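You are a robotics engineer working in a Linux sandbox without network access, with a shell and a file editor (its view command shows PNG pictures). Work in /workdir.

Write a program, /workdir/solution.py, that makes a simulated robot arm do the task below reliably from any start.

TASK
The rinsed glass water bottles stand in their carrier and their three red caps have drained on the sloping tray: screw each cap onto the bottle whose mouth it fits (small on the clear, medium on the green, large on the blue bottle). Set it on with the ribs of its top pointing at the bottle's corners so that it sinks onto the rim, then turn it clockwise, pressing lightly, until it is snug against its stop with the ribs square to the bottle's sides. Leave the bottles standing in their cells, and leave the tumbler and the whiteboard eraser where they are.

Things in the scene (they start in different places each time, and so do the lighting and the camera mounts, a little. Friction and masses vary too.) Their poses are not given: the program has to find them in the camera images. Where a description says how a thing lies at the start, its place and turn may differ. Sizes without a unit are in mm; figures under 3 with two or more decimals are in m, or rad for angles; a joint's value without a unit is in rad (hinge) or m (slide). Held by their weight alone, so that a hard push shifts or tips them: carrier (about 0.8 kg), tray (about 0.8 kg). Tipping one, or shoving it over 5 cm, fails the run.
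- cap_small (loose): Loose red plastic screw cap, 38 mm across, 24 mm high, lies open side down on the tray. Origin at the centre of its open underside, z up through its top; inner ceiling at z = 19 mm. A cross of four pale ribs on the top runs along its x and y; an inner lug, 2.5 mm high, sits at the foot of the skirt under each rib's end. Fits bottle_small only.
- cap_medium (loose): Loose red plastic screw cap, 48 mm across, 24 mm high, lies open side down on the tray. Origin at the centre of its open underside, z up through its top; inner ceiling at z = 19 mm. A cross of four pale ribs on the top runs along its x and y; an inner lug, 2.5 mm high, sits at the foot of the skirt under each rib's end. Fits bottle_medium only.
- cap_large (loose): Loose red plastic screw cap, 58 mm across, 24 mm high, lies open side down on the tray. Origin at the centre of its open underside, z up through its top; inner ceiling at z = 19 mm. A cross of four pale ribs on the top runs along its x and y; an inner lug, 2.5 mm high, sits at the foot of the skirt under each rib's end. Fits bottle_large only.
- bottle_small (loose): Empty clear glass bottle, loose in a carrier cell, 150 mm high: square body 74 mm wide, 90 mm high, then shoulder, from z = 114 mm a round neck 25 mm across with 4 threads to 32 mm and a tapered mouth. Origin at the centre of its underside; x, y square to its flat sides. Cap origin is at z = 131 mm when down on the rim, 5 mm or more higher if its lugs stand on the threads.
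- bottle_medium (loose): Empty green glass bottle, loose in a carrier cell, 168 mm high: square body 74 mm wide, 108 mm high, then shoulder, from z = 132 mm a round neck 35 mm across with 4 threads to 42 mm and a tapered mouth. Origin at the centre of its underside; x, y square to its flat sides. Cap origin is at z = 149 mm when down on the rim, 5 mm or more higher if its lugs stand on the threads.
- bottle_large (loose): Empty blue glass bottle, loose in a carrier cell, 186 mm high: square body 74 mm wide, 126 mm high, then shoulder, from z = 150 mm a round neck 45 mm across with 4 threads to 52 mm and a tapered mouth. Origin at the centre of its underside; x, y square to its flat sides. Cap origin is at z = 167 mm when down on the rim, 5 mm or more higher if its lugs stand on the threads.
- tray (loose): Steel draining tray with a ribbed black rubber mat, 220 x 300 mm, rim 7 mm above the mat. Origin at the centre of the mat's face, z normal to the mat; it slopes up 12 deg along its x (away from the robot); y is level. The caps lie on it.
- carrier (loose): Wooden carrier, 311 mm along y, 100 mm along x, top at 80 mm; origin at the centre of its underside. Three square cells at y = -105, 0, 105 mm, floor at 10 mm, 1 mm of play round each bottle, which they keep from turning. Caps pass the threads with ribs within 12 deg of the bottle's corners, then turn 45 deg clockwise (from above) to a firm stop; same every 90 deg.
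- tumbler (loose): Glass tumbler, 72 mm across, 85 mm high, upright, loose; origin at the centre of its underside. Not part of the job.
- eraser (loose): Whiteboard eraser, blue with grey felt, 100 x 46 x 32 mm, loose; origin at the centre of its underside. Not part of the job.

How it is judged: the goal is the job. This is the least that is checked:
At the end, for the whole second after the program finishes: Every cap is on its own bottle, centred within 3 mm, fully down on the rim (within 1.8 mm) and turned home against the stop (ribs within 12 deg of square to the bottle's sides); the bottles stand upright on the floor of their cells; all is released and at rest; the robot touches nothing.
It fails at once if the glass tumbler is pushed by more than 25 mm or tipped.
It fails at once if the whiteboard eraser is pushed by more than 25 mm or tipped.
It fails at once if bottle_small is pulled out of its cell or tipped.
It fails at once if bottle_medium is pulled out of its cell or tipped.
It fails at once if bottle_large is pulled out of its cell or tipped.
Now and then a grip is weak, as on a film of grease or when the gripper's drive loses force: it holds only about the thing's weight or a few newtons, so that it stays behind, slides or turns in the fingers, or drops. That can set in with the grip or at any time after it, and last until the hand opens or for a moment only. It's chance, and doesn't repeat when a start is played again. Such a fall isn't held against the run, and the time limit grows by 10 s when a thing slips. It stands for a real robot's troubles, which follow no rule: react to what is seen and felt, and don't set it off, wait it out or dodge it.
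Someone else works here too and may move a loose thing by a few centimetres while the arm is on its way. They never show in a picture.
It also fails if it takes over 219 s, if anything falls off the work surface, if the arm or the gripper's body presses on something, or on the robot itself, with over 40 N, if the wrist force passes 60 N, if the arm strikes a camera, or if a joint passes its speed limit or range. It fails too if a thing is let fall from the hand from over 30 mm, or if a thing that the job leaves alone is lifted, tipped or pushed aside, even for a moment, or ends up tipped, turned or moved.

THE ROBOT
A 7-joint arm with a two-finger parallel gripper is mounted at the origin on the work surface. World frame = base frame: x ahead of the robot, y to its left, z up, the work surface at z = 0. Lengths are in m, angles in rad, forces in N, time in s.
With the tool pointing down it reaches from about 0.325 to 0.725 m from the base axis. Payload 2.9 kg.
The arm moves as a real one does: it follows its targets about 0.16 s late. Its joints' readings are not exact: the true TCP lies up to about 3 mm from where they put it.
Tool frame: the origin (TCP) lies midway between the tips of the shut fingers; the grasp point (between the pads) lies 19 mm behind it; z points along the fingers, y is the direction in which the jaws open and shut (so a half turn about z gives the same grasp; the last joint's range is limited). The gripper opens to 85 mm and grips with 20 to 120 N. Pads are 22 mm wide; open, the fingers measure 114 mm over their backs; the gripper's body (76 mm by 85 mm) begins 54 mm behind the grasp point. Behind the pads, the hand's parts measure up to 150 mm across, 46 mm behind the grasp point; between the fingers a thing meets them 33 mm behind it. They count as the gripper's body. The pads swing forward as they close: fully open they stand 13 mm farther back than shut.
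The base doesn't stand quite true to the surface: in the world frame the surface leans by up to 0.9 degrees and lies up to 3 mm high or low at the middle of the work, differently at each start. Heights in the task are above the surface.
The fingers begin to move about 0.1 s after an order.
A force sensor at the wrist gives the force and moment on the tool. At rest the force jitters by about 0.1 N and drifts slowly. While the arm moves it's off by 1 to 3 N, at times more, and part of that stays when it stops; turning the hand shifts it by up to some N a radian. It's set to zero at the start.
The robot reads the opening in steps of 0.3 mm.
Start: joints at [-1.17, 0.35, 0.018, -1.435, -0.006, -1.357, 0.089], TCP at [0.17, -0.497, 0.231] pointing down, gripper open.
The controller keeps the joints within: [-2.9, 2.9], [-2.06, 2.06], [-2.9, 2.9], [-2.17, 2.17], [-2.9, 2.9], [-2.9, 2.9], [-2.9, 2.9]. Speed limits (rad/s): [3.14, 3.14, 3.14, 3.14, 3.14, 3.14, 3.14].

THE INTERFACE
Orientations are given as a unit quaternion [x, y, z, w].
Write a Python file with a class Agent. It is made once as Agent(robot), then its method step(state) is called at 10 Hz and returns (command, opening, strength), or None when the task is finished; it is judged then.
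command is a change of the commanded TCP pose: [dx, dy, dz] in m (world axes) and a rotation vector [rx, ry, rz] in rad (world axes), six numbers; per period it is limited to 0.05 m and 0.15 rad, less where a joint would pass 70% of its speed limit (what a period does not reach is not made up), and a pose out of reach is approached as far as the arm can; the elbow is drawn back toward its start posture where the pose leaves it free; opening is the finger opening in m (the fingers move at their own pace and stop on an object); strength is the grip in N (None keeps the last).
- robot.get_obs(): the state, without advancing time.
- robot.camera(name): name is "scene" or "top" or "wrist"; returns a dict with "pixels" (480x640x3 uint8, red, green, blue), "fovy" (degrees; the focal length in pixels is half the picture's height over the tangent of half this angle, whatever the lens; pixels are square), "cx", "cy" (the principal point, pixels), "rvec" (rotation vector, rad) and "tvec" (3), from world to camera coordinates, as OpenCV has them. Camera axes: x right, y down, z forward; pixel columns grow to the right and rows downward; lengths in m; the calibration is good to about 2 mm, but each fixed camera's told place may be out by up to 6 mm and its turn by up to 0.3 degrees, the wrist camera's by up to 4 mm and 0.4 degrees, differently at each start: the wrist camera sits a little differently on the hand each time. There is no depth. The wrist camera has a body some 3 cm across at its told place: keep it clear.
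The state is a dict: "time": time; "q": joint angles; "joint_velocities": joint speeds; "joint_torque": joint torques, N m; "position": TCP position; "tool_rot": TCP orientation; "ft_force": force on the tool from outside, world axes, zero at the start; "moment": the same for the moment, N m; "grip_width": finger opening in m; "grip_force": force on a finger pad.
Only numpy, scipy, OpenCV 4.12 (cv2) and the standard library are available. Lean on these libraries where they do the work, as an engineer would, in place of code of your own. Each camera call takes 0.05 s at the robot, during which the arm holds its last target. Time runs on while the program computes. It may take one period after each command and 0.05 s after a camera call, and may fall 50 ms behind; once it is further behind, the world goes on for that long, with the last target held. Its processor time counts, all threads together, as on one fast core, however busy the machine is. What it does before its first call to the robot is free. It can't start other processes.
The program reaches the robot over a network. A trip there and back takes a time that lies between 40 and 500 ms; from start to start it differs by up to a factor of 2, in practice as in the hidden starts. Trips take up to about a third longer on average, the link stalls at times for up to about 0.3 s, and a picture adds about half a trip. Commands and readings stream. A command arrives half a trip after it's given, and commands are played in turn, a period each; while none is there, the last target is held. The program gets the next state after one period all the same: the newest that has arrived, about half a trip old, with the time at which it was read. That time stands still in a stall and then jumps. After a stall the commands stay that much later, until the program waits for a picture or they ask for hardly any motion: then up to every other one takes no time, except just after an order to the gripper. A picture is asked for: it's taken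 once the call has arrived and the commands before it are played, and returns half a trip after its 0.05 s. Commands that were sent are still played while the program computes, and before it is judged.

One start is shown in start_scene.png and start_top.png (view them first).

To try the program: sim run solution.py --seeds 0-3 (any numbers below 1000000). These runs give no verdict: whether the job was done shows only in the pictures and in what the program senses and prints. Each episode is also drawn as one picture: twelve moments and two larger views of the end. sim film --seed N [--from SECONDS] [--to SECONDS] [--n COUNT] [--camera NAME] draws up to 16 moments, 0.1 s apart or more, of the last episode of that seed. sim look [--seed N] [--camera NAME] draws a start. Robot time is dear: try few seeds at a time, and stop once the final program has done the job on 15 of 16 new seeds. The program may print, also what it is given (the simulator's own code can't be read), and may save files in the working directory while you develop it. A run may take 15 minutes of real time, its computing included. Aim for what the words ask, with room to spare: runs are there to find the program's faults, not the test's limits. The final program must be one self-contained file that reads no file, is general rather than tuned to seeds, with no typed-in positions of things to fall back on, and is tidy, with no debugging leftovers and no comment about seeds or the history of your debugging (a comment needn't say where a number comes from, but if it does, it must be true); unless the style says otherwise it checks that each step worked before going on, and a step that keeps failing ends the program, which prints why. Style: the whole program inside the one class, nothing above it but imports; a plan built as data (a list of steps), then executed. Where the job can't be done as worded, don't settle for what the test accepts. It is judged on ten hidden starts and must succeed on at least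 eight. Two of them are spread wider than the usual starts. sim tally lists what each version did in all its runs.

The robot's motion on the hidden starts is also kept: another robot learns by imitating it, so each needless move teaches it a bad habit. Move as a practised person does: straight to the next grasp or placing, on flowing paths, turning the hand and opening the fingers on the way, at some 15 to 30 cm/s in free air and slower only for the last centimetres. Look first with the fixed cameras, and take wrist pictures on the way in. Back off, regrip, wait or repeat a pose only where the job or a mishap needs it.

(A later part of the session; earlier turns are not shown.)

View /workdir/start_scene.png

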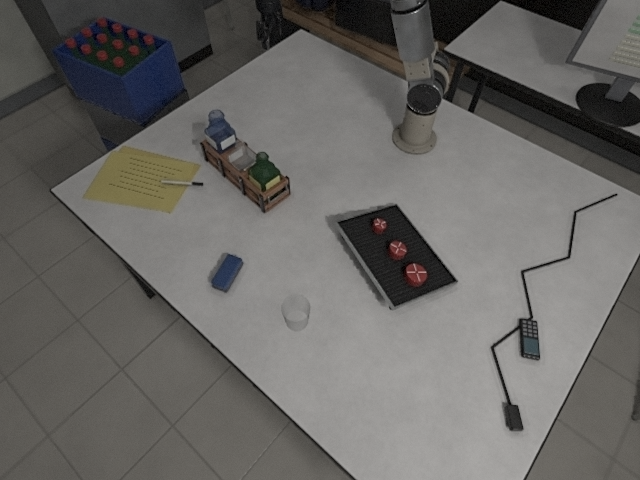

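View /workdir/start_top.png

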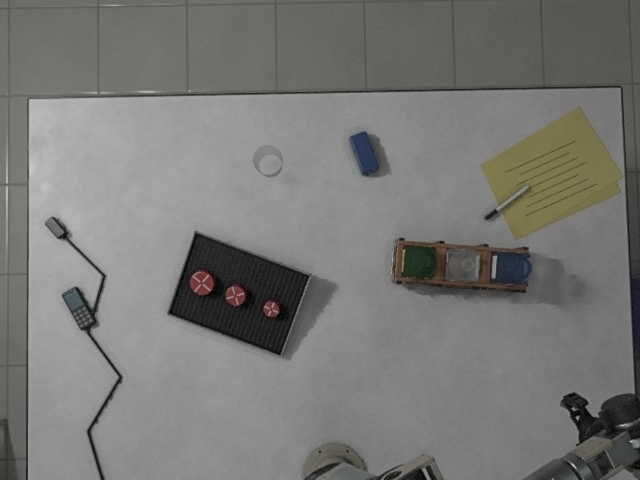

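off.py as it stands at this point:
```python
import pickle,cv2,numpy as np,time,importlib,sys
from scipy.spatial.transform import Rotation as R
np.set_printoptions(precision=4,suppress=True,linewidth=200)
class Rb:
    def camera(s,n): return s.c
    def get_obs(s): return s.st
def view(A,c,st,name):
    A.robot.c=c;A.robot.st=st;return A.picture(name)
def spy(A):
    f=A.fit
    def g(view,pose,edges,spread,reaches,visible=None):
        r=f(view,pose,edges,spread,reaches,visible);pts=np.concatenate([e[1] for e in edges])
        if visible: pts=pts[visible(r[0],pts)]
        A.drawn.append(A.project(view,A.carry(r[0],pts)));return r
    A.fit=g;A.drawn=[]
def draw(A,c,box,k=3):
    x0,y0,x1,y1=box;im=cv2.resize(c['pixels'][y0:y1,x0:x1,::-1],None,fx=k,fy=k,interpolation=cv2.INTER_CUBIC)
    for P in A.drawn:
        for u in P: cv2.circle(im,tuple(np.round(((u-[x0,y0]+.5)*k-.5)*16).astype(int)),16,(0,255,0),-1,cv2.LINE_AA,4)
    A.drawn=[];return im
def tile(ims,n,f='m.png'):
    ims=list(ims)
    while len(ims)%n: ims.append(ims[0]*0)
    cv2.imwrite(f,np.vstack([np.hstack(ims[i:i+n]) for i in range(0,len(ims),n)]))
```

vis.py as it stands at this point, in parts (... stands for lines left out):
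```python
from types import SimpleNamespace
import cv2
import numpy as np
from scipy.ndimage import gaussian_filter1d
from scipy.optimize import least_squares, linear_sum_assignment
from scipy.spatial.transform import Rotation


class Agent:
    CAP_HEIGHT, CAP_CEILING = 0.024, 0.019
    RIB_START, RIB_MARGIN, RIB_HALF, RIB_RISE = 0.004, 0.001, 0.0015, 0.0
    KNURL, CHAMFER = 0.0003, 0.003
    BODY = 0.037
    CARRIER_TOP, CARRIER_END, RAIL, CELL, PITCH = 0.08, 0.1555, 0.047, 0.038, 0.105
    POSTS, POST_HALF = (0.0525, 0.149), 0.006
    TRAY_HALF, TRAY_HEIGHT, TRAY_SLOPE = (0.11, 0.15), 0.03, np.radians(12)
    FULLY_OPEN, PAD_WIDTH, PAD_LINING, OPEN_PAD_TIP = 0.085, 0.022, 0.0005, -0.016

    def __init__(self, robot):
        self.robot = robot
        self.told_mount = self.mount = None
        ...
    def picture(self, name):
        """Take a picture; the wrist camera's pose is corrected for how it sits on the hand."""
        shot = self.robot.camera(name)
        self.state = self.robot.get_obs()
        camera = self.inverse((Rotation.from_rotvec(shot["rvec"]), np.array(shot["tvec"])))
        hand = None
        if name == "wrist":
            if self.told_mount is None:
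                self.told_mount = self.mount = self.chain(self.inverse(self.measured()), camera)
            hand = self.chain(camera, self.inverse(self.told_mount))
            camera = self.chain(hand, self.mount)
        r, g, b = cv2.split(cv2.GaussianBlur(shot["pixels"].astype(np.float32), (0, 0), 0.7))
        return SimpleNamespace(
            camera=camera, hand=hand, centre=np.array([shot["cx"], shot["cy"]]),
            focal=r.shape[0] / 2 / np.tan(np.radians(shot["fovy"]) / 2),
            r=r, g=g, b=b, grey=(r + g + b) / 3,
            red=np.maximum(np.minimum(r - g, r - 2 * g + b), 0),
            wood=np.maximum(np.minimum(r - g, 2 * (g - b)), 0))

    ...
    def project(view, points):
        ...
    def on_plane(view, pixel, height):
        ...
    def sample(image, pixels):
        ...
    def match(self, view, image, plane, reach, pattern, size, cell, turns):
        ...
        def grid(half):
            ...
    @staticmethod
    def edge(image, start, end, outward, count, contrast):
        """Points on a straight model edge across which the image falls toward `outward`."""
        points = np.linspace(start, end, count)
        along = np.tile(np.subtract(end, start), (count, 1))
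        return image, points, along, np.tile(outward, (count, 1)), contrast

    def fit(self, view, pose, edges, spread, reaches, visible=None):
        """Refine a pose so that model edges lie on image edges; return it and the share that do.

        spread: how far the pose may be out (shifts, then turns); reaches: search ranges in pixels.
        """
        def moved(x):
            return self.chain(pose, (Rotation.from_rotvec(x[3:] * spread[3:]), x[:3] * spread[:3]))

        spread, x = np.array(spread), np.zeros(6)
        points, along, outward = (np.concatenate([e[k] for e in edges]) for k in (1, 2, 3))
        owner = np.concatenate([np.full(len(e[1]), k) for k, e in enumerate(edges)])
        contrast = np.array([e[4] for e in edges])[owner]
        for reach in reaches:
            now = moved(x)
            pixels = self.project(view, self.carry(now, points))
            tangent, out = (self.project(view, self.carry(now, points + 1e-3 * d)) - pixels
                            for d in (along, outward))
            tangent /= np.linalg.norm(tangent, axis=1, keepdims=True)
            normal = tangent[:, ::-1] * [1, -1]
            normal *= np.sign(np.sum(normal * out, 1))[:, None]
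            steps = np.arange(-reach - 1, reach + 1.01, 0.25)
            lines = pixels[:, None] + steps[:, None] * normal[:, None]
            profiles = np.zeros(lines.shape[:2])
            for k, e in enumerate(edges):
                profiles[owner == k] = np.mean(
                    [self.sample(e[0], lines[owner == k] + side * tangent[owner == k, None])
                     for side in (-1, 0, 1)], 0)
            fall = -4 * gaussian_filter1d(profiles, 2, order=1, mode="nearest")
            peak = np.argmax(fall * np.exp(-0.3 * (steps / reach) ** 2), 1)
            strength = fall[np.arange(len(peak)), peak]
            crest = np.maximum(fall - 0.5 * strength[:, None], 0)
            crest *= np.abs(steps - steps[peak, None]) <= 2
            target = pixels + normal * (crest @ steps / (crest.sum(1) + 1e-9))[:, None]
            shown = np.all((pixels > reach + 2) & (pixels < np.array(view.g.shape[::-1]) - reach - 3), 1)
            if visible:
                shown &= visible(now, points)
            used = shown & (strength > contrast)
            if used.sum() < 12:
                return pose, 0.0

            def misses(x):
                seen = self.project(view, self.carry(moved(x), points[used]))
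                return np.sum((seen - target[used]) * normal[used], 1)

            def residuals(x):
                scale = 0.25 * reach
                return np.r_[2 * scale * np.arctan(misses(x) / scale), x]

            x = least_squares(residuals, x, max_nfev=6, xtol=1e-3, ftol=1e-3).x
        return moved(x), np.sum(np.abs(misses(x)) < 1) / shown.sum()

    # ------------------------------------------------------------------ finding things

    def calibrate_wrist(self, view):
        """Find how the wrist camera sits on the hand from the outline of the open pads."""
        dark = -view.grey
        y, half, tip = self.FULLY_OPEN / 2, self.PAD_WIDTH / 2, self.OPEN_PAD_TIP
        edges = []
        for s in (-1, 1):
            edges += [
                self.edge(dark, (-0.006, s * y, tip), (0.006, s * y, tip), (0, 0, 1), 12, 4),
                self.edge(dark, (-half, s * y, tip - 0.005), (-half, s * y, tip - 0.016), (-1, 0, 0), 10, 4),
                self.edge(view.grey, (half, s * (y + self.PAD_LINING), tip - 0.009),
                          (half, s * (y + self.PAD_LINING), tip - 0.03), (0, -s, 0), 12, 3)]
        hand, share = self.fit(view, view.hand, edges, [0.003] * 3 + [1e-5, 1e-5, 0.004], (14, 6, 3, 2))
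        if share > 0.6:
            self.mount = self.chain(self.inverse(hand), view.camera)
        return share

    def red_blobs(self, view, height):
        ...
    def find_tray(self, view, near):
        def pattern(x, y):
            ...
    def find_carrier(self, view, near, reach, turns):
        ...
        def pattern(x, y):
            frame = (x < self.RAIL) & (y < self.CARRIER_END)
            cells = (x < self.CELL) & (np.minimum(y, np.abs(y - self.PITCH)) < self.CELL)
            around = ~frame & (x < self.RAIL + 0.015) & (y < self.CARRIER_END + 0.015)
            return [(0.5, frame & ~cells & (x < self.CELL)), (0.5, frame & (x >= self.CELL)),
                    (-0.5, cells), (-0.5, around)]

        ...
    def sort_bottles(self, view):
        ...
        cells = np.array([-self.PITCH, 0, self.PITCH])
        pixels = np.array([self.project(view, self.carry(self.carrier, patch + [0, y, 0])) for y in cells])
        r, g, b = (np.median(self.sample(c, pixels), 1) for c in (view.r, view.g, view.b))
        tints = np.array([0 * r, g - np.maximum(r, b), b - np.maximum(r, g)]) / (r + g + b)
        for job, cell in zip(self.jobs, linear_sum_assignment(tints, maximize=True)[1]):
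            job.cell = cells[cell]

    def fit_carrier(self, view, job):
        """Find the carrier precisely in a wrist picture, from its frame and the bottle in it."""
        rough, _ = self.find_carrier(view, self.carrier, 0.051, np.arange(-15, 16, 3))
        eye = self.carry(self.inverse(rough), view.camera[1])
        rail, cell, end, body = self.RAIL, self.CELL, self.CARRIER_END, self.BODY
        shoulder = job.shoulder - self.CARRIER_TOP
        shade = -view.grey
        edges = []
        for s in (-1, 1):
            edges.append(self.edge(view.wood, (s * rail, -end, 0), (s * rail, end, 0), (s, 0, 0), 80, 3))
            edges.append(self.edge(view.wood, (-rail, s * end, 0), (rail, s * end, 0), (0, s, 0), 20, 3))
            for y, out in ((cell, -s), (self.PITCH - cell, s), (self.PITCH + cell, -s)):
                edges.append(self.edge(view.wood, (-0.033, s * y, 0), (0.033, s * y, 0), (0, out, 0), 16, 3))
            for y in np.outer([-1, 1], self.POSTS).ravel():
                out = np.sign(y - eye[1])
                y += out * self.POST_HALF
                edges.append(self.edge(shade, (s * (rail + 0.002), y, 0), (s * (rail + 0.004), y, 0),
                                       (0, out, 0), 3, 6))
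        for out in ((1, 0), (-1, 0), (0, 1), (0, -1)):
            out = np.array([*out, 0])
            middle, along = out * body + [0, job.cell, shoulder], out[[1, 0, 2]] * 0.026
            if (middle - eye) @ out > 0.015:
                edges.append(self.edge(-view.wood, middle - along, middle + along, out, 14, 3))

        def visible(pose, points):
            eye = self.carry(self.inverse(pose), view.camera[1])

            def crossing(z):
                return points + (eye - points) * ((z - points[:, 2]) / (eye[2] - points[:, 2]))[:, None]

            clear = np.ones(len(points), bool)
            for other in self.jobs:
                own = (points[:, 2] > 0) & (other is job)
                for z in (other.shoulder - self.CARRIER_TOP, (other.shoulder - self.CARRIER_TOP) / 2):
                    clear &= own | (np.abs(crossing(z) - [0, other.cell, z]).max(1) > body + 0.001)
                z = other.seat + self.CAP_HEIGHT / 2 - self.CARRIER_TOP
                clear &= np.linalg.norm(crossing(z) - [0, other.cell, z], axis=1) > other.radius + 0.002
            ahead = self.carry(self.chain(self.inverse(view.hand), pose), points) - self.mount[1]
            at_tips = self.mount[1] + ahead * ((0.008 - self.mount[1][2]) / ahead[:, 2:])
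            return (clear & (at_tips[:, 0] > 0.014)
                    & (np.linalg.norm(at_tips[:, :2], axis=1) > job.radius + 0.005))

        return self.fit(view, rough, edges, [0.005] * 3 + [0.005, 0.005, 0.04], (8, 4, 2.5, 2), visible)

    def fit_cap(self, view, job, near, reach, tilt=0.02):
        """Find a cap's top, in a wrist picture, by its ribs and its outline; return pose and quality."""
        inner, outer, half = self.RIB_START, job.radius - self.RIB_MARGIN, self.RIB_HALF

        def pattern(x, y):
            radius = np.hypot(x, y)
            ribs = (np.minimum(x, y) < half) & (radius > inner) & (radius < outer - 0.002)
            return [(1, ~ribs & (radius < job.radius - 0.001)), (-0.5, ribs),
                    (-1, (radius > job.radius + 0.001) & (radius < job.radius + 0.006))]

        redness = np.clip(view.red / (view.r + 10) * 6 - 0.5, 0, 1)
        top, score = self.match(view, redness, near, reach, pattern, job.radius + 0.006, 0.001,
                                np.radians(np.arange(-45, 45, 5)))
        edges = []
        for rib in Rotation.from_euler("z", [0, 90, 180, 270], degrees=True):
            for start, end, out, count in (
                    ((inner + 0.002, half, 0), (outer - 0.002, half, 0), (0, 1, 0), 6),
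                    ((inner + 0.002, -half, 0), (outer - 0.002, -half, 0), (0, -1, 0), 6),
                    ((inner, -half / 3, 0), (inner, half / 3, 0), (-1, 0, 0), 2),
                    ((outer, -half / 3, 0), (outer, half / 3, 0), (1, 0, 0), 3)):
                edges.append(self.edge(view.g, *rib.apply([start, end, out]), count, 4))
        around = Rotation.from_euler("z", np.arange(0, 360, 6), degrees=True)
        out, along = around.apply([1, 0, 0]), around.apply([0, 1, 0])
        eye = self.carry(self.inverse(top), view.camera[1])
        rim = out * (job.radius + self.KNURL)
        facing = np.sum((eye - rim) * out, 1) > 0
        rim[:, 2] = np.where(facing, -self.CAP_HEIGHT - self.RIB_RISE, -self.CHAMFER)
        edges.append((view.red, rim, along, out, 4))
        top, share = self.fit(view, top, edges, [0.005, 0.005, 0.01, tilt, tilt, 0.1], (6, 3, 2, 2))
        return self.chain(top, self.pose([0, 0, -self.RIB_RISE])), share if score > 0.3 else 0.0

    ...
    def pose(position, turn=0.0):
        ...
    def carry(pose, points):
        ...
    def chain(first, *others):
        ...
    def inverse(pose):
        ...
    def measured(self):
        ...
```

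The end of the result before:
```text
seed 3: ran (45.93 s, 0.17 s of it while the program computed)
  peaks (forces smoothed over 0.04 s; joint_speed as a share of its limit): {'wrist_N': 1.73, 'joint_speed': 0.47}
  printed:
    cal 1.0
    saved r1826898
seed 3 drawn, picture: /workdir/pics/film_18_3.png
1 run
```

```bash
cd /workdir; cat head.part motion.part vision.part > vis.py; cat > t4.py <<'E'
from off import *
from vis import Agent
def boot(name):
    log,pics=pickle.load(open(f'd/{name}.pk','rb'));A=Agent(Rb());it=iter(pics)
    class Q:
        def camera(s,n): s.c=next(it);return s.c
        def get_obs(s): return s.c['st']
    A.robot=Q();next(A.survey(None));A.robot=Rb();return A,log,pics
def groups(A,v,pose,edges,vis=None):
    # mean offset (mm, outward) of each edge group, from summed profiles
    o=[]
    for im,P,al,out,con in edges:
        m=np.ones(len(P),bool) if vis is None else vis(pose,P)
        u=A.project(v,A.carry(pose,P));m&=(u[:,0]>8)&(u[:,0]<632)&(u[:,1]>8)&(u[:,1]<472)
        if m.sum()<2:o.append(np.nan);continue
        s=np.arange(-3,3,.05)*1e-3;Q=(P[m,None]+out[m,None]*s[:,None])
        pr=A.sample(im,A.project(v,A.carry(pose,Q.reshape(-1,3))).reshape(m.sum(),-1,2)).mean(0)
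        from scipy.ndimage import gaussian_filter1d as G
        g=-G(pr,5,order=1);g[abs(s)>(.0014 if im is v.g else .0028)]=0;w=np.maximum(g-g.max()*.5,0);o.append(w@s/w.sum()*1e3)
    return np.array(o)
if __name__=='__main__':
    A,log,pics=boot('r1826898');f=A.fit
    def g(view,pose,edges,*a): r=f(view,pose,edges,*a);A.last=(r[0],edges,a[2] if len(a)>2 else None);return r
    A.fit=g;spy(A);ims=[]
    np.set_printoptions(precision=2)
    for c in pics[2:]:
        v=view(A,c,c['st'],'wrist');job=A.jobs[int(c['phase'][3])]
        if c['phase'][:3]=='cap':
            job.top,q=A.fit_cap(v,job,job.top,0.03);G=groups(A,v,*A.last)
            print(c['phase'],round(q,2),'d',round(A.carry(A.inverse(v.camera),job.top[1])[2]*1e3),job.top[1]*1e3,job.top[0].as_euler('zyx',degrees=True),'sides',G[0:16:4],G[1:16:4],'in',G[2:16:4],'out',G[3:16:4])
            u=A.project(v,job.top[1]).astype(int);ims.append(draw(A,c,(u[0]-110,u[1]-120,u[0]+110,u[1]+100),2))
        else:
            p,q=A.fit_carrier(v,job);G=groups(A,v,*A.last)
            print(c['phase'],round(q,2),p[1]*1e3,p[0].as_euler('zyx',degrees=True),G[:9],G[9:18],G[18:]);ims.append(draw(A,c,(100,0,540,440),1))
    tile(ims,4)
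E
python3 t4.py
```

View /workdir/m.png

```text
cal 1.0
cap0 0.98 d 253 [ 419.46 -167.32   49.48] [ 12.99 -12.39  -2.09] sides [0.03 0.1  0.06 0.08] [0.05 0.07 0.06 0.15] in [-0.05  0.05 -0.07 -0.05] out [0.16 0.25 0.02 0.02]
cap0 0.98 d 183 [ 418.16 -168.04   50.09] [ 12.8  -12.33  -3.1 ] sides [-0.09 -0.07  0.05 -0.02] [-0.1  -0.01 -0.05  0.04] in [-0.22 -0.15 -0.02 -0.09] out [-0.21  0.2  -0.19 -0.1 ]
cap0 0.95 d 138 [ 417.5  -168.6    51.44] [ 12.7  -12.23  -3.46] sides [-0.09 -0.18 -0.06 -0.1 ] [-0.22 -0.09 -0.09 -0.05] in [-0.24 -0.26 -0.13 -0.1 ] out [ 0.11 -0.14 -0.27 -0.38]
cap1 0.95 d 249 [439.31 -93.3   49.67] [-33.57 -11.77  -1.87] sides [0.01 0.07 0.06 0.  ] [ 0.01  0.11 -0.07  0.11] in [-0.06  0.05 -0.07 -0.21] out [-0.06  0.71 -0.08  0.01]
cap1 0.95 d 182 [438.29 -94.56  51.75] [-33.98 -13.07  -2.65] sides [-0.15 -0.02 -0.07 -0.07] [-0.07 -0.07 -0.19 -0.09] in [-0.23  0.02 -0.22 -0.28] out [-0.18  0.15 -0.16 -0.33]
cap1 0.86 d 137 [437.82 -95.25  53.2 ] [-34.13 -12.52  -3.36] sides [-0.28 -0.06 -0.09 -0.06] [-0.05 -0.25 -0.29 -0.23] in [-0.28  0.   -0.23 -0.33] out [-0.41  0.07 -0.44 -0.49]
cap2 0.97 d 249 [ 394.07 -255.13   49.2 ] [-43.64 -12.48  -0.77] sides [-0.01 -0.09  0.14 -0.  ] [-0.11  0.05 -0.1   0.21] in [-0.14 -0.01  0.07 -0.07] out [-0.01  0.11  0.32  0.08]
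cap2 0.95 d 183 [ 392.89 -255.65   50.32] [-43.96 -12.85  -1.93] sides [-0.13 -0.26 -0.01  0.  ] [-0.14 -0.06 -0.11  0.03] in [-0.33 -0.22 -0.02 -0.03] out [-0.16 -0.    0.16 -0.05]
cap2 0.86 d 138 [ 392.13 -256.31   52.04] [-44.15 -11.63  -3.48] sides [-0.31 -0.1  -0.03 -0.11] [-0.08 -0.44 -0.14 -0.03] in [-0.18 -0.2  -0.25 -0.21] out [-0.53 -0.24 -0.11 -0.09]
cap2 0.95 d 185 [ 390.81 -256.67   51.07] [-44.21 -11.99  -3.27] sides [-0.13 -0.07  0.07  0.03] [-0.   -0.32  0.08 -0.03] in [-0.23 -0.06 -0.01  0.02] out [-0.23  0.76 -0.04  0.2 ]
car0 0.65 [595.68 162.21  79.79] [ 1.22 -0.2   0.53] [ 0.22 -0.4  -0.9    nan   nan -0.12 -0.92   nan   nan] [ 0.98   nan   nan   nan   nan  0.13 -0.79   nan   nan] [-0.13 -1.62 -0.94  0.11]
car0 0.84 [596.7  162.62  80.88] [ 1.09 -0.07  0.1 ] [ 0.74 -0.95 -0.52   nan   nan -0.   -1.49   nan   nan] [ 0.38   nan   nan   nan   nan  0.61 -1.76   nan   nan] [-0.25 -0.89 -0.09  0.06]
car1 0.59 [592.32 162.22  80.94] [ 1.17  0.48 -0.05] [ 0.92   nan   nan   nan   nan -1.67   nan  0.18 -1.55] [ 0.16  0.02 -2.16   nan   nan   nan   nan  0.07 -1.38] [-1.57 -0.36 -1.12 -0.18]
car1 0.53 [591.02 161.29  77.61] [ 0.25  0.05 -0.16] [1.18  nan  nan  nan  nan  nan  nan 1.8   nan] [ 0.47 -0.07 -1.35   nan   nan   nan   nan  0.26 -0.06] [-1.63 -0.17 -1.35 -0.07]
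car2 0.73 [593.85 160.13  83.19] [ 1.14 -1.4   0.63] [ 0.17 -2.22   nan -1.33   nan   nan   nan  0.11 -2.22] [ 0.12 -2.19   nan -1.09   nan -0.46 -2.58 -0.39   nan] [-0.15 -2.49 -0.17 -1.65]
car2 0.74 [593.4  163.02  84.57] [ 1.26 -0.71  1.42] [ 0.35 -0.59   nan  0.16   nan  1.41 -1.2  -1.71 -2.48] [ 0.25 -2.25   nan -0.71   nan  1.37 -1.42 -1.95 -2.49] [-0.25 -1.33 -0.35 -0.01]
```

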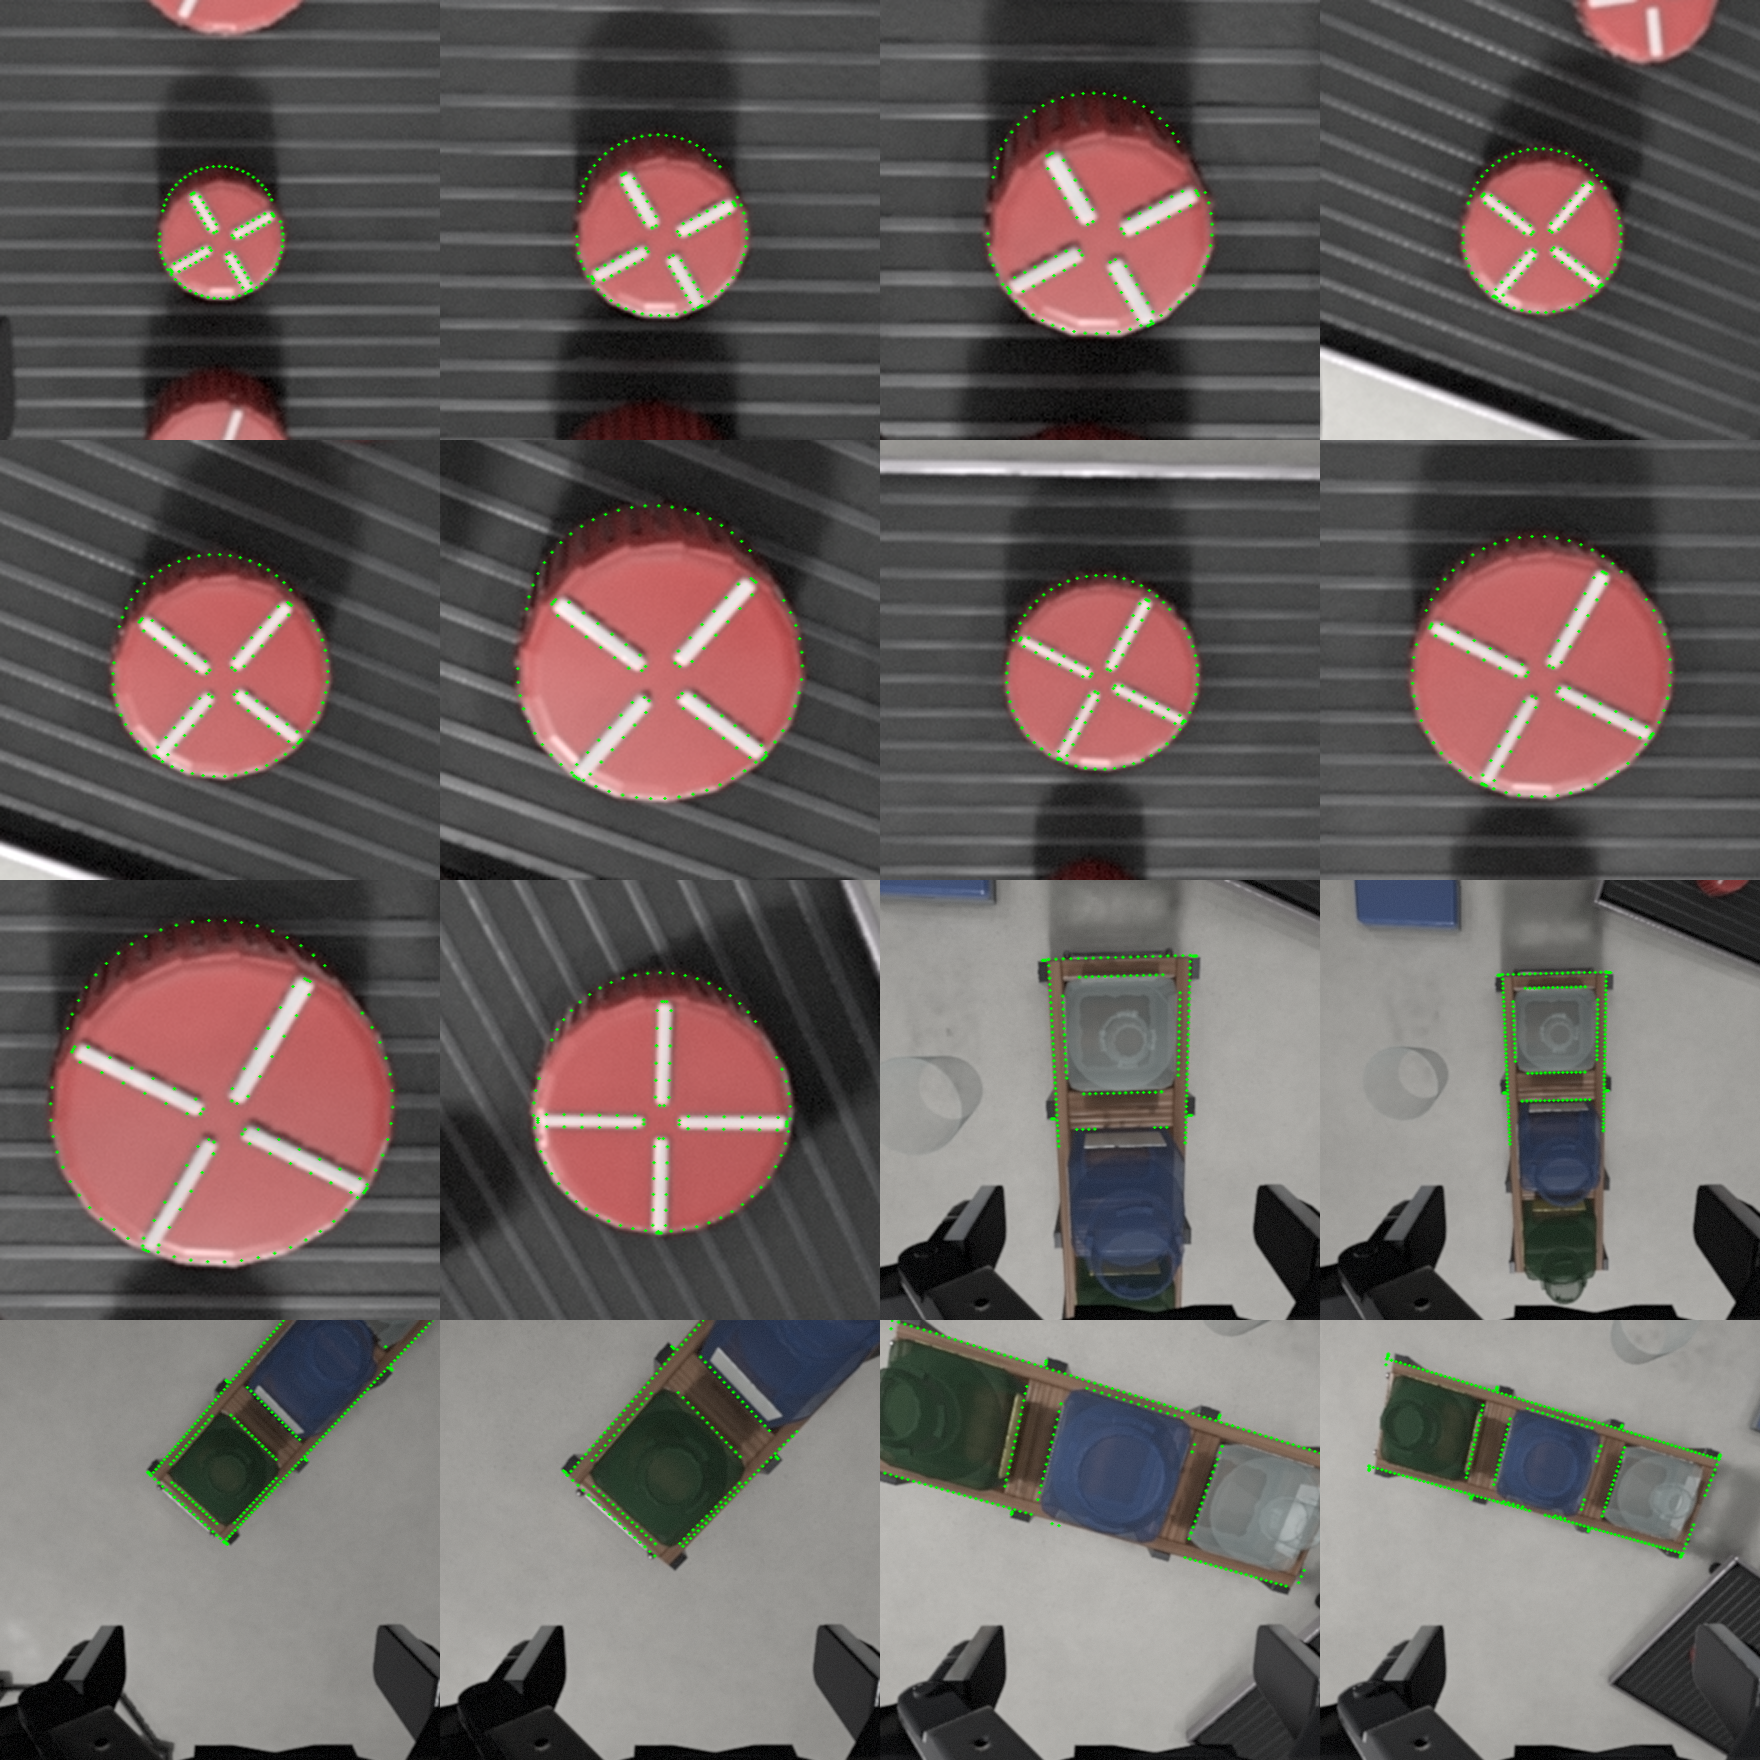

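```bash
cd /workdir; python3 - <<'E'
from off import *
log,pics=pickle.load(open('d/r1826898.pk','rb'));l2,p2=pickle.load(open('d/r1811726.pk','rb'))
o=[]
for c,b in((pics[12],(230,60,430,270)),(pics[16],(210,50,410,260)),(p2[7],(220,100,420,310))):
    im=c['pixels'][b[1]:b[3],b[0]:b[2]].astype(np.float32)
    o.append(np.clip(im[...,::-1]*1.5,0,255).astype(np.uint8))
    o.append(cv2.cvtColor(np.clip((im[...,0]-im[...,1])*3+120,0,255).astype(np.uint8),cv2.COLOR_GRAY2BGR))
o=[cv2.resize(i,None,fx=3.3,fy=3.3,interpolation=cv2.INTER_CUBIC) for i in o]
tile(o[::2]+o[1::2],3)
E
```

View /workdir/m.png

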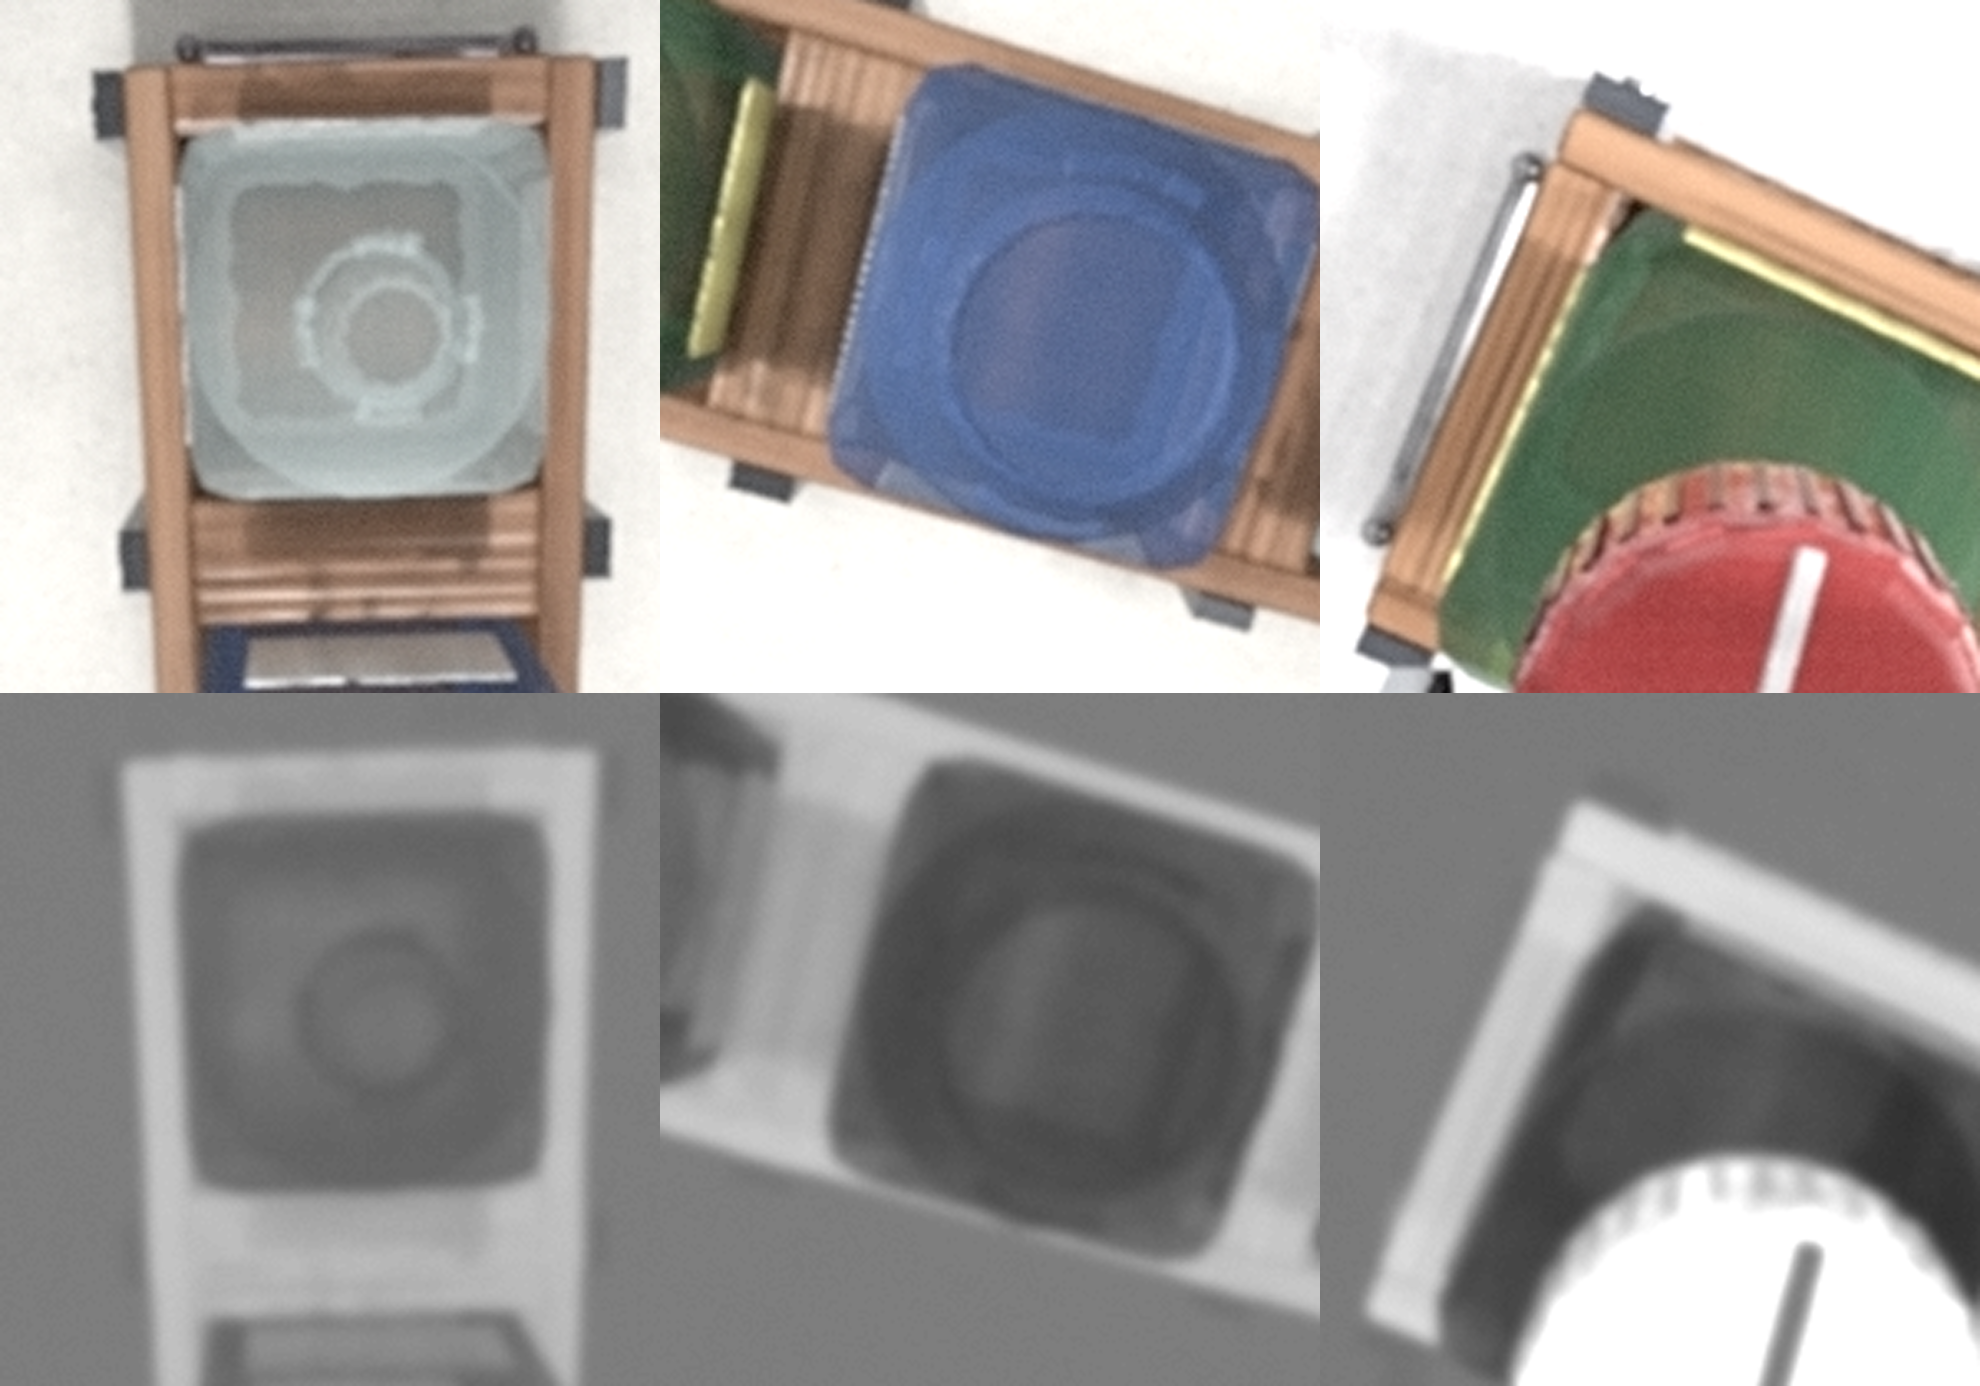

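```bash
cd /workdir; python3 - <<'E'
s=open('vision.part').read()
a=s.index('    def fit(self');b=s.index('    # ------------------------------------------------------------------ finding things')
s=s[:a]+'''    def trace(self, view, pose, edge, reach):
        """Search across a model edge for the image's edge: pixels, normals, which are in view, found."""
        image, points, along, outward, contrast = edge
        pixels = self.project(view, self.carry(pose, points))
        tangent, out = (self.project(view, self.carry(pose, points + 1e-3 * d)) - pixels
                        for d in (along, outward))
        tangent /= np.linalg.norm(tangent, axis=1, keepdims=True)
        normal = tangent[:, ::-1] * [1, -1]
        normal *= np.sign(np.sum(normal * out, 1))[:, None]
        steps = np.arange(-reach - 2, reach + 2.01, 0.25)
        lines = pixels[:, None] + steps[:, None] * normal[:, None]
        profiles = np.mean([self.sample(image, lines + side * tangent[:, None]) for side in (-1, 0, 1)], 0)
        fall = -4 * gaussian_filter1d(profiles, 2, order=1, mode="nearest")
        peak = np.argmax(fall * np.exp(-0.3 * (steps / reach) ** 2), 1)
        strength = fall[np.arange(len(peak)), peak]
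        crest = np.maximum(fall - 0.6 * strength[:, None], 0) * (np.abs(steps - steps[peak, None]) <= 2.5)
        found = pixels + normal * (crest @ steps / (crest.sum(1) + 1e-9))[:, None]
        inside = np.all((pixels > reach + 3) & (pixels < np.array(image.shape[::-1]) - reach - 4), 1)
        return found, normal, inside, strength > contrast

    def fit(self, view, pose, edges, spread, reaches, visible=None):
        """Refine a pose so that model edges lie on image edges; return it and the share that do.

        spread: how far the pose may be out (shifts, then turns); reaches: search ranges in pixels.
        """
        def moved(x):
            return self.chain(pose, (Rotation.from_rotvec(x[3:] * spread[3:]), x[:3] * spread[:3]))

        def misses(x):
            seen = self.project(view, self.carry(moved(x), points[used]))
            return np.sum((seen - found[used]) * normal[used], 1)

        def residuals(x, scale):
            return np.r_[2 * scale * np.arctan(misses(x) / scale), x]

        spread, x = np.array(spread), np.zeros(6)
        points = np.concatenate([edge[1] for edge in edges])
        for reach in reaches:
            now = moved(x)
            found, normal, shown, strong = map(
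                np.concatenate, zip(*(self.trace(view, now, edge, reach) for edge in edges)))
            if visible:
                shown &= visible(now, points)
            used = shown & strong
            if used.sum() < 12:
                return pose, 0.0
            x = least_squares(residuals, x, args=(0.3 * reach,), max_nfev=6, xtol=1e-3, ftol=1e-3).x
        return moved(x), np.sum(np.abs(misses(x)) < 1) / shown.sum()

'''+s[b:]
s=s.replace('''            red=np.maximum(np.minimum(r - g, r - 2 * g + b), 0),
            wood=np.maximum(np.minimum(r - g, 2 * (g - b)), 0))''','''            warm=r - g, red=np.minimum(r - g, r - 2 * g + b), wood=np.minimum(r - g, 2 * (g - b)))''')
a=s.index('    def fit_carrier');b=s.index('        def visible(pose')
s=s[:a]+'''    def carrier_edges(self, view, job, eye):
        rail, cell, end, drop = self.RAIL, self.CELL, self.CARRIER_END, -self.DIVIDER_DROP
        shade, cool = -view.grey, -view.warm
        edges = []
        for s in (-1, 1):
            edges.append(self.edge(view.warm, (s * rail, 0.005 - end, 0), (s * rail, end - 0.005, 0), (s, 0, 0), 70, 2))
            edges.append(self.edge(view.warm, (-0.033, s * end, drop), (0.033, s * end, drop), (0, s, 0), 16, 2))
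            for y, out in ((cell, -s), (self.PITCH - cell, s), (self.PITCH + cell, -s)):
                edges.append(self.edge(view.warm, (-0.03, s * y, drop), (0.03, s * y, drop), (0, out, 0), 16, 2))
            for y in np.outer([-1, 1], [self.PITCH / 2, self.END_POST]).ravel():
                out = np.sign(y - eye[1])
                y += out * self.POST_HALF
                edges.append(self.edge(shade, (s * 0.0495, y, -self.POST_DROP), (s * 0.0515, y, -self.POST_DROP),
                                       (0, out, 0), 4, 6))
        for out in np.array([(1, 0, 0), (-1, 0, 0), (0, 1, 0), (0, -1, 0)]):
            middle = out * self.BODY + [0, job.cell, job.shoulder - self.CARRIER_TOP - self.BODY_DROP]
            along = out[[1, 0, 2]] * 0.022
            edges.append(self.edge(cool, middle - along, middle + along, out, 14, 2))
        return edges

    def fit_carrier(self, view, job):
        """Find the carrier precisely in a wrist picture, from its frame and the bottle in it."""
        rough, _ = self.find_carrier(view, self.carrier, 0.051, np.arange(-15, 16, 3))
        edges = self.carrier_edges(view, job, self.carry(self.inverse(rough), view.camera[1]))
        body = 0.037

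'''+s[b:]
s=s.replace("> body + 0.001)","> body + 0.0025)")
a=s.index('        edges = []\n        for rib in');b=s.index('        top, share = self.fit(view, top')
body=s[a:b];s=s[:a]+'        edges = self.cap_edges(view, job, self.carry(self.inverse(top), view.camera[1]))\n'+s[b:]
s=s.replace('    def fit_cap(','''    def cap_edges(self, view, job, eye):
        inner, outer, half = self.RIB_START, job.radius - self.RIB_MARGIN, self.RIB_HALF
        sides = [self.edge(view.g, (inner + 0.002, s * half, 0), (outer - 0.002, s * half, 0), (0, s, 0), 5, 4)
                 for s in (-1, 1)]
        ends = [self.edge(view.g, (x, -half / 3, 0), (x, half / 3, 0), (s, 0, 0), 4, 4)
                for x, s in ((inner, -1), (outer, 1))]
        rib = [np.concatenate([edge[k] for edge in sides + ends]) for k in (1, 2, 3)]
        quarters = Rotation.from_euler("z", [0, 90, 180, 270], degrees=True)
        ribs = [np.concatenate([quarter.apply(part) for quarter in quarters]) for part in rib]
        around = Rotation.from_euler("z", np.arange(0, 360, 7.5), degrees=True)
        out, along = around.apply([1, 0, 0]), around.apply([0, 1, 0])
        facing = (out @ eye > job.radius)[:, None]
        rim = np.where(facing, out * (job.radius + self.KNURL) - [0, 0, self.SKIRT],
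                       out * (job.radius + self.KNURL2) - [0, 0, self.CHAMFER])
        return [(view.g, *ribs, 4), (view.red, rim, along, out, 2.5)]

    def fit_cap(''')
open('vision.part','w').write(s)
s=open('head.part').read()
s=s.replace('POSTS, POST_HALF = (0.0525, 0.149), 0.006','END_POST, POST_HALF, POST_DROP, DIVIDER_DROP, BODY_DROP = 0.149, 0.006, 0.0, 0.002, 0.002\n    SKIRT, KNURL2 = 0.024, 0.0')
open('head.part','w').write(s)
E
cat head.part motion.part vision.part > vis.py
cat > bundle.py <<'E'
from t4 import *
from scipy.optimize import least_squares
np.set_printoptions(precision=2)
def bundle(items,names,sig,edgefn,nz):
    # items: A,view,job,pose,group,visible
    G=sorted({it[4] for it in items});P=[it[3] for it in items];th0=np.array([getattr(Agent,n) for n in names]);n=len(names)
    x=np.zeros(n+6*len(items));sc=np.r_[[1e-3]*3,[1e-2]*3]
    def un(x):
        for k,v in zip(names,th0+x[:n]*1e-3): setattr(Agent,k,v)
        return [Agent.chain(p,(R.from_rotvec(d[3:]),d[:3])) for p,d in zip(P,x[n:].reshape(-1,6)*sc)]
    eyes=[Agent.carry(Agent.inverse(it[3]),it[1].camera[1]) for it in items]
    for rep in range(3):
        T=[]
        for it,p,eye in zip(items,un(x),eyes):
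            A,v,job=it[:3];E=edgefn(A,v,job,eye);f,nn,sh,st=map(np.concatenate,zip(*(A.trace(v,p,e,3) for e in E)));u=sh&st
            if it[5]: u&=it[5](p,np.concatenate([e[1] for e in E]))
            T.append((f[u],nn[u],u))
        def res(x,split=False):
            ps=un(x);r=[]
            for it,p,eye,(f,nn,u) in zip(items,ps,eyes,T):
                A,v,job=it[:3];pts=np.concatenate([e[1] for e in edgefn(A,v,job,eye)])[u]
                r.append(np.sum((A.project(v,A.carry(p,pts))-f)*nn,1))
            if split: return r
            r=[np.arctan(np.concatenate(r)/.7)*.7*2,x[:n]/sig]
            for g in G:
                V=np.array([np.r_[p[1],p[0].as_euler('zyx')[1:]] for p,it in zip(ps,items) if it[4]==g]);r.append(((V-V.mean(0))/nz).ravel())
            return np.concatenate(r)
        x=least_squares(res,x,max_nfev=6,diff_step=None).x
        print({k:round(getattr(Agent,k)*1e3,2) for k in names})
    for it,p,r in zip(items,un(x),res(x,True)): print(it[4],it[2].name,p[1]*1e3,p[0].as_euler('zyx',degrees=True),len(r),np.median(abs(r)).round(2))
class V: pass
cars=[];caps=[]
def add(A,c,kind,j,g,near=None):
    v=view(A,c,c['st'],'wrist');job=A.jobs[j]
    if kind=='car':
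        p,q=A.fit_carrier(v,job);cars.append((A,v,job,p,g,A.last[2]))
    else:
        job.top,q=A.fit_cap(v,job,near(v) if near else job.top,0.03);caps.append((A,v,job,job.top,g,None))
def hook(A):
    f=A.fit
    def g(view,pose,edges,*a): r=f(view,pose,edges,*a);A.last=(r[0],edges,a[2] if len(a)>2 else None);return r
    A.fit=g
A,log,pics=boot('r1826898');hook(A)
for i,c in enumerate(pics[2:]): add(A,c,c['phase'][:3],int(c['phase'][3]),'a'+(c['phase'] if c['phase'][:3]=='cap' else '')+('x' if i==9 else ''))
A,log,pics=boot('r1811726');hook(A);p1=pickle.load(open('d/p1.pk','rb'))[1]
for i,j in((5,2),(6,0),(7,1),(8,0)): add(A,p1[i],'car',j,'b')
add(A,pics[3],'car',0,'b');add(A,pics[6],'car',1,'c');add(A,pics[9],'car',2,'d')
for i in (2,3,4): add(A,p1[i],'cap',0,'b0')
for j in range(3): add(A,pics[3+3*j],'cap',j,f'h{j}',lambda v:A.chain(v.hand,(A.DOWN,np.array([0,0,-.02]))))
if __name__=='__main__':
  bundle(cars,['RAIL','CARRIER_END','CELL','DIVIDER_DROP','END_POST','POST_HALF','POST_DROP','BODY','BODY_DROP'],5,lambda A,v,j,e:A.carrier_edges(v,j,e),np.array([1e-3,1e-3,.2e-3,.002,.002]))
  bundle(caps,['RIB_START','RIB_MARGIN','RIB_HALF','KNURL','KNURL2','SKIRT','CHAMFER'],3,lambda A,v,j,e:A.cap_edges(v,j,e),np.array([1e-3,1e-3,.1e-3,.005,.005]))
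E
time python3 bundle.py
```

```text
cal 1.0
cal 1.0
{'RAIL': np.float64(47.91), 'CARRIER_END': np.float64(155.14), 'CELL': np.float64(38.27), 'DIVIDER_DROP': np.float64(-1.04), 'END_POST': np.float64(147.47), 'POST_HALF': np.float64(6.4), 'POST_DROP': np.float64(-1.76), 'BODY': np.float64(37.51), 'BODY_DROP': np.float64(9.47)}
{'RAIL': np.float64(48.48), 'CARRIER_END': np.float64(155.14), 'CELL': np.float64(38.77), 'DIVIDER_DROP': np.float64(-6.58), 'END_POST': np.float64(147.56), 'POST_HALF': np.float64(6.78), 'POST_DROP': np.float64(-3.91), 'BODY': np.float64(38.26), 'BODY_DROP': np.float64(12.71)}
{'RAIL': np.float64(48.55), 'CARRIER_END': np.float64(155.18), 'CELL': np.float64(38.8), 'DIVIDER_DROP': np.float64(-6.93), 'END_POST': np.float64(147.59), 'POST_HALF': np.float64(6.75), 'POST_DROP': np.float64(-4.45), 'BODY': np.float64(38.33), 'BODY_DROP': np.float64(12.92)}
a small [595.75 162.39  73.26] [ 1.2  -0.86  0.23] 187 0.22
a small [595.97 163.22  72.91] [ 1.33 -0.85  0.4 ] 202 0.18
a medium [591.85 162.59  72.53] [ 1.41 -0.93  0.3 ] 217 0.36
a medium [591.75 161.11  72.61] [ 1.19 -0.88  0.22] 181 0.37
a large [593.77 160.34  73.37] [ 1.14 -0.78  0.71] 190 0.15
a large [593.22 161.62  72.84] [ 1.26 -0.81  0.67] 253 0.21
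b large [ 490.05 -104.58   72.89] [-9.87 -0.45  0.58] 118 0.31
b small [ 491.4  -104.65   73.36] [-9.84 -0.45  0.73] 191 0.2
b medium [ 492.57 -105.     73.16] [-9.81 -0.41  0.54] 125 0.3
b small [ 491.69 -104.45   72.91] [-9.76 -0.43  0.76] 187 0.2
b small [ 490.3  -106.12   73.31] [-9.86 -0.33  0.6 ] 225 0.25
c medium [ 493.8  -103.78   73.38] [-11.88  -0.41   1.36] 192 0.27
d large [ 490.75 -103.62   73.6 ] [-14.66  -0.4    1.36] 209 0.29
{'RIB_START': np.float64(4.1), 'RIB_MARGIN': np.float64(1.4), 'RIB_HALF': np.float64(1.42), 'KNURL': np.float64(-0.12), 'KNURL2': np.float64(-0.07), 'SKIRT': np.float64(26.79), 'CHAMFER': np.float64(2.64)}
{'RIB_START': np.float64(4.11), 'RIB_MARGIN': np.float64(1.38), 'RIB_HALF': np.float64(1.42), 'KNURL': np.float64(-0.5), 'KNURL2': np.float64(-0.06), 'SKIRT': np.float64(28.73), 'CHAMFER': np.float64(2.6)}
{'RIB_START': np.float64(4.11), 'RIB_MARGIN': np.float64(1.36), 'RIB_HALF': np.float64(1.42), 'KNURL': np.float64(-0.63), 'KNURL2': np.float64(-0.04), 'SKIRT': np.float64(29.49), 'CHAMFER': np.float64(2.6)}
acap0 small [ 418.84 -167.94   51.75] [ 13.07 -12.31  -1.77] 120 0.23
acap0 small [ 417.77 -168.57   51.74] [ 12.99 -12.24  -2.31] 120 0.16
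acap0 small [ 417.42 -168.69   51.73] [ 12.96 -12.32  -2.38] 120 0.2
acap1 medium [438.81 -94.2   53.16] [-33.73 -12.74  -1.82] 120 0.19
acap1 medium [438.14 -95.02  53.17] [-33.87 -13.05  -2.15] 120 0.17
acap1 medium [437.78 -95.35  53.19] [-34.   -13.11  -2.33] 120 0.33
acap2 large [ 393.28 -255.96   52.5 ] [-43.95 -12.33  -2.19] 120 0.19
acap2 large [ 392.42 -256.37   52.5 ] [-44.07 -12.23  -2.6 ] 120 0.23
acap2 large [ 391.88 -256.53   52.51] [-44.12 -12.29  -2.84] 120 0.33
acap2x large [ 390.87 -256.84   51.85] [-44.11 -11.5   -3.26] 120 0.23
b0 small [544.56 239.92  58.28] [-15.37 -10.78   4.63] 120 0.37
b0 small [545.4  238.95  58.28] [-15.58 -10.94   4.43] 120 0.21
b0 small [545.61 238.76  58.28] [-15.66 -10.98   4.44] 120 0.24
h0 small [466.55 -66.44 248.72] [-54.57   0.54   0.63] 114 0.3
h1 medium [ 496.51 -152.39  248.69] [-145.02    1.36    0.47] 114 0.42
h2 large [466.96  16.93 244.3 ] [-58.51   0.23  -0.42] 119 0.21

real	0m31.609s
user	0m42.589s
sys	0m0.248s
```

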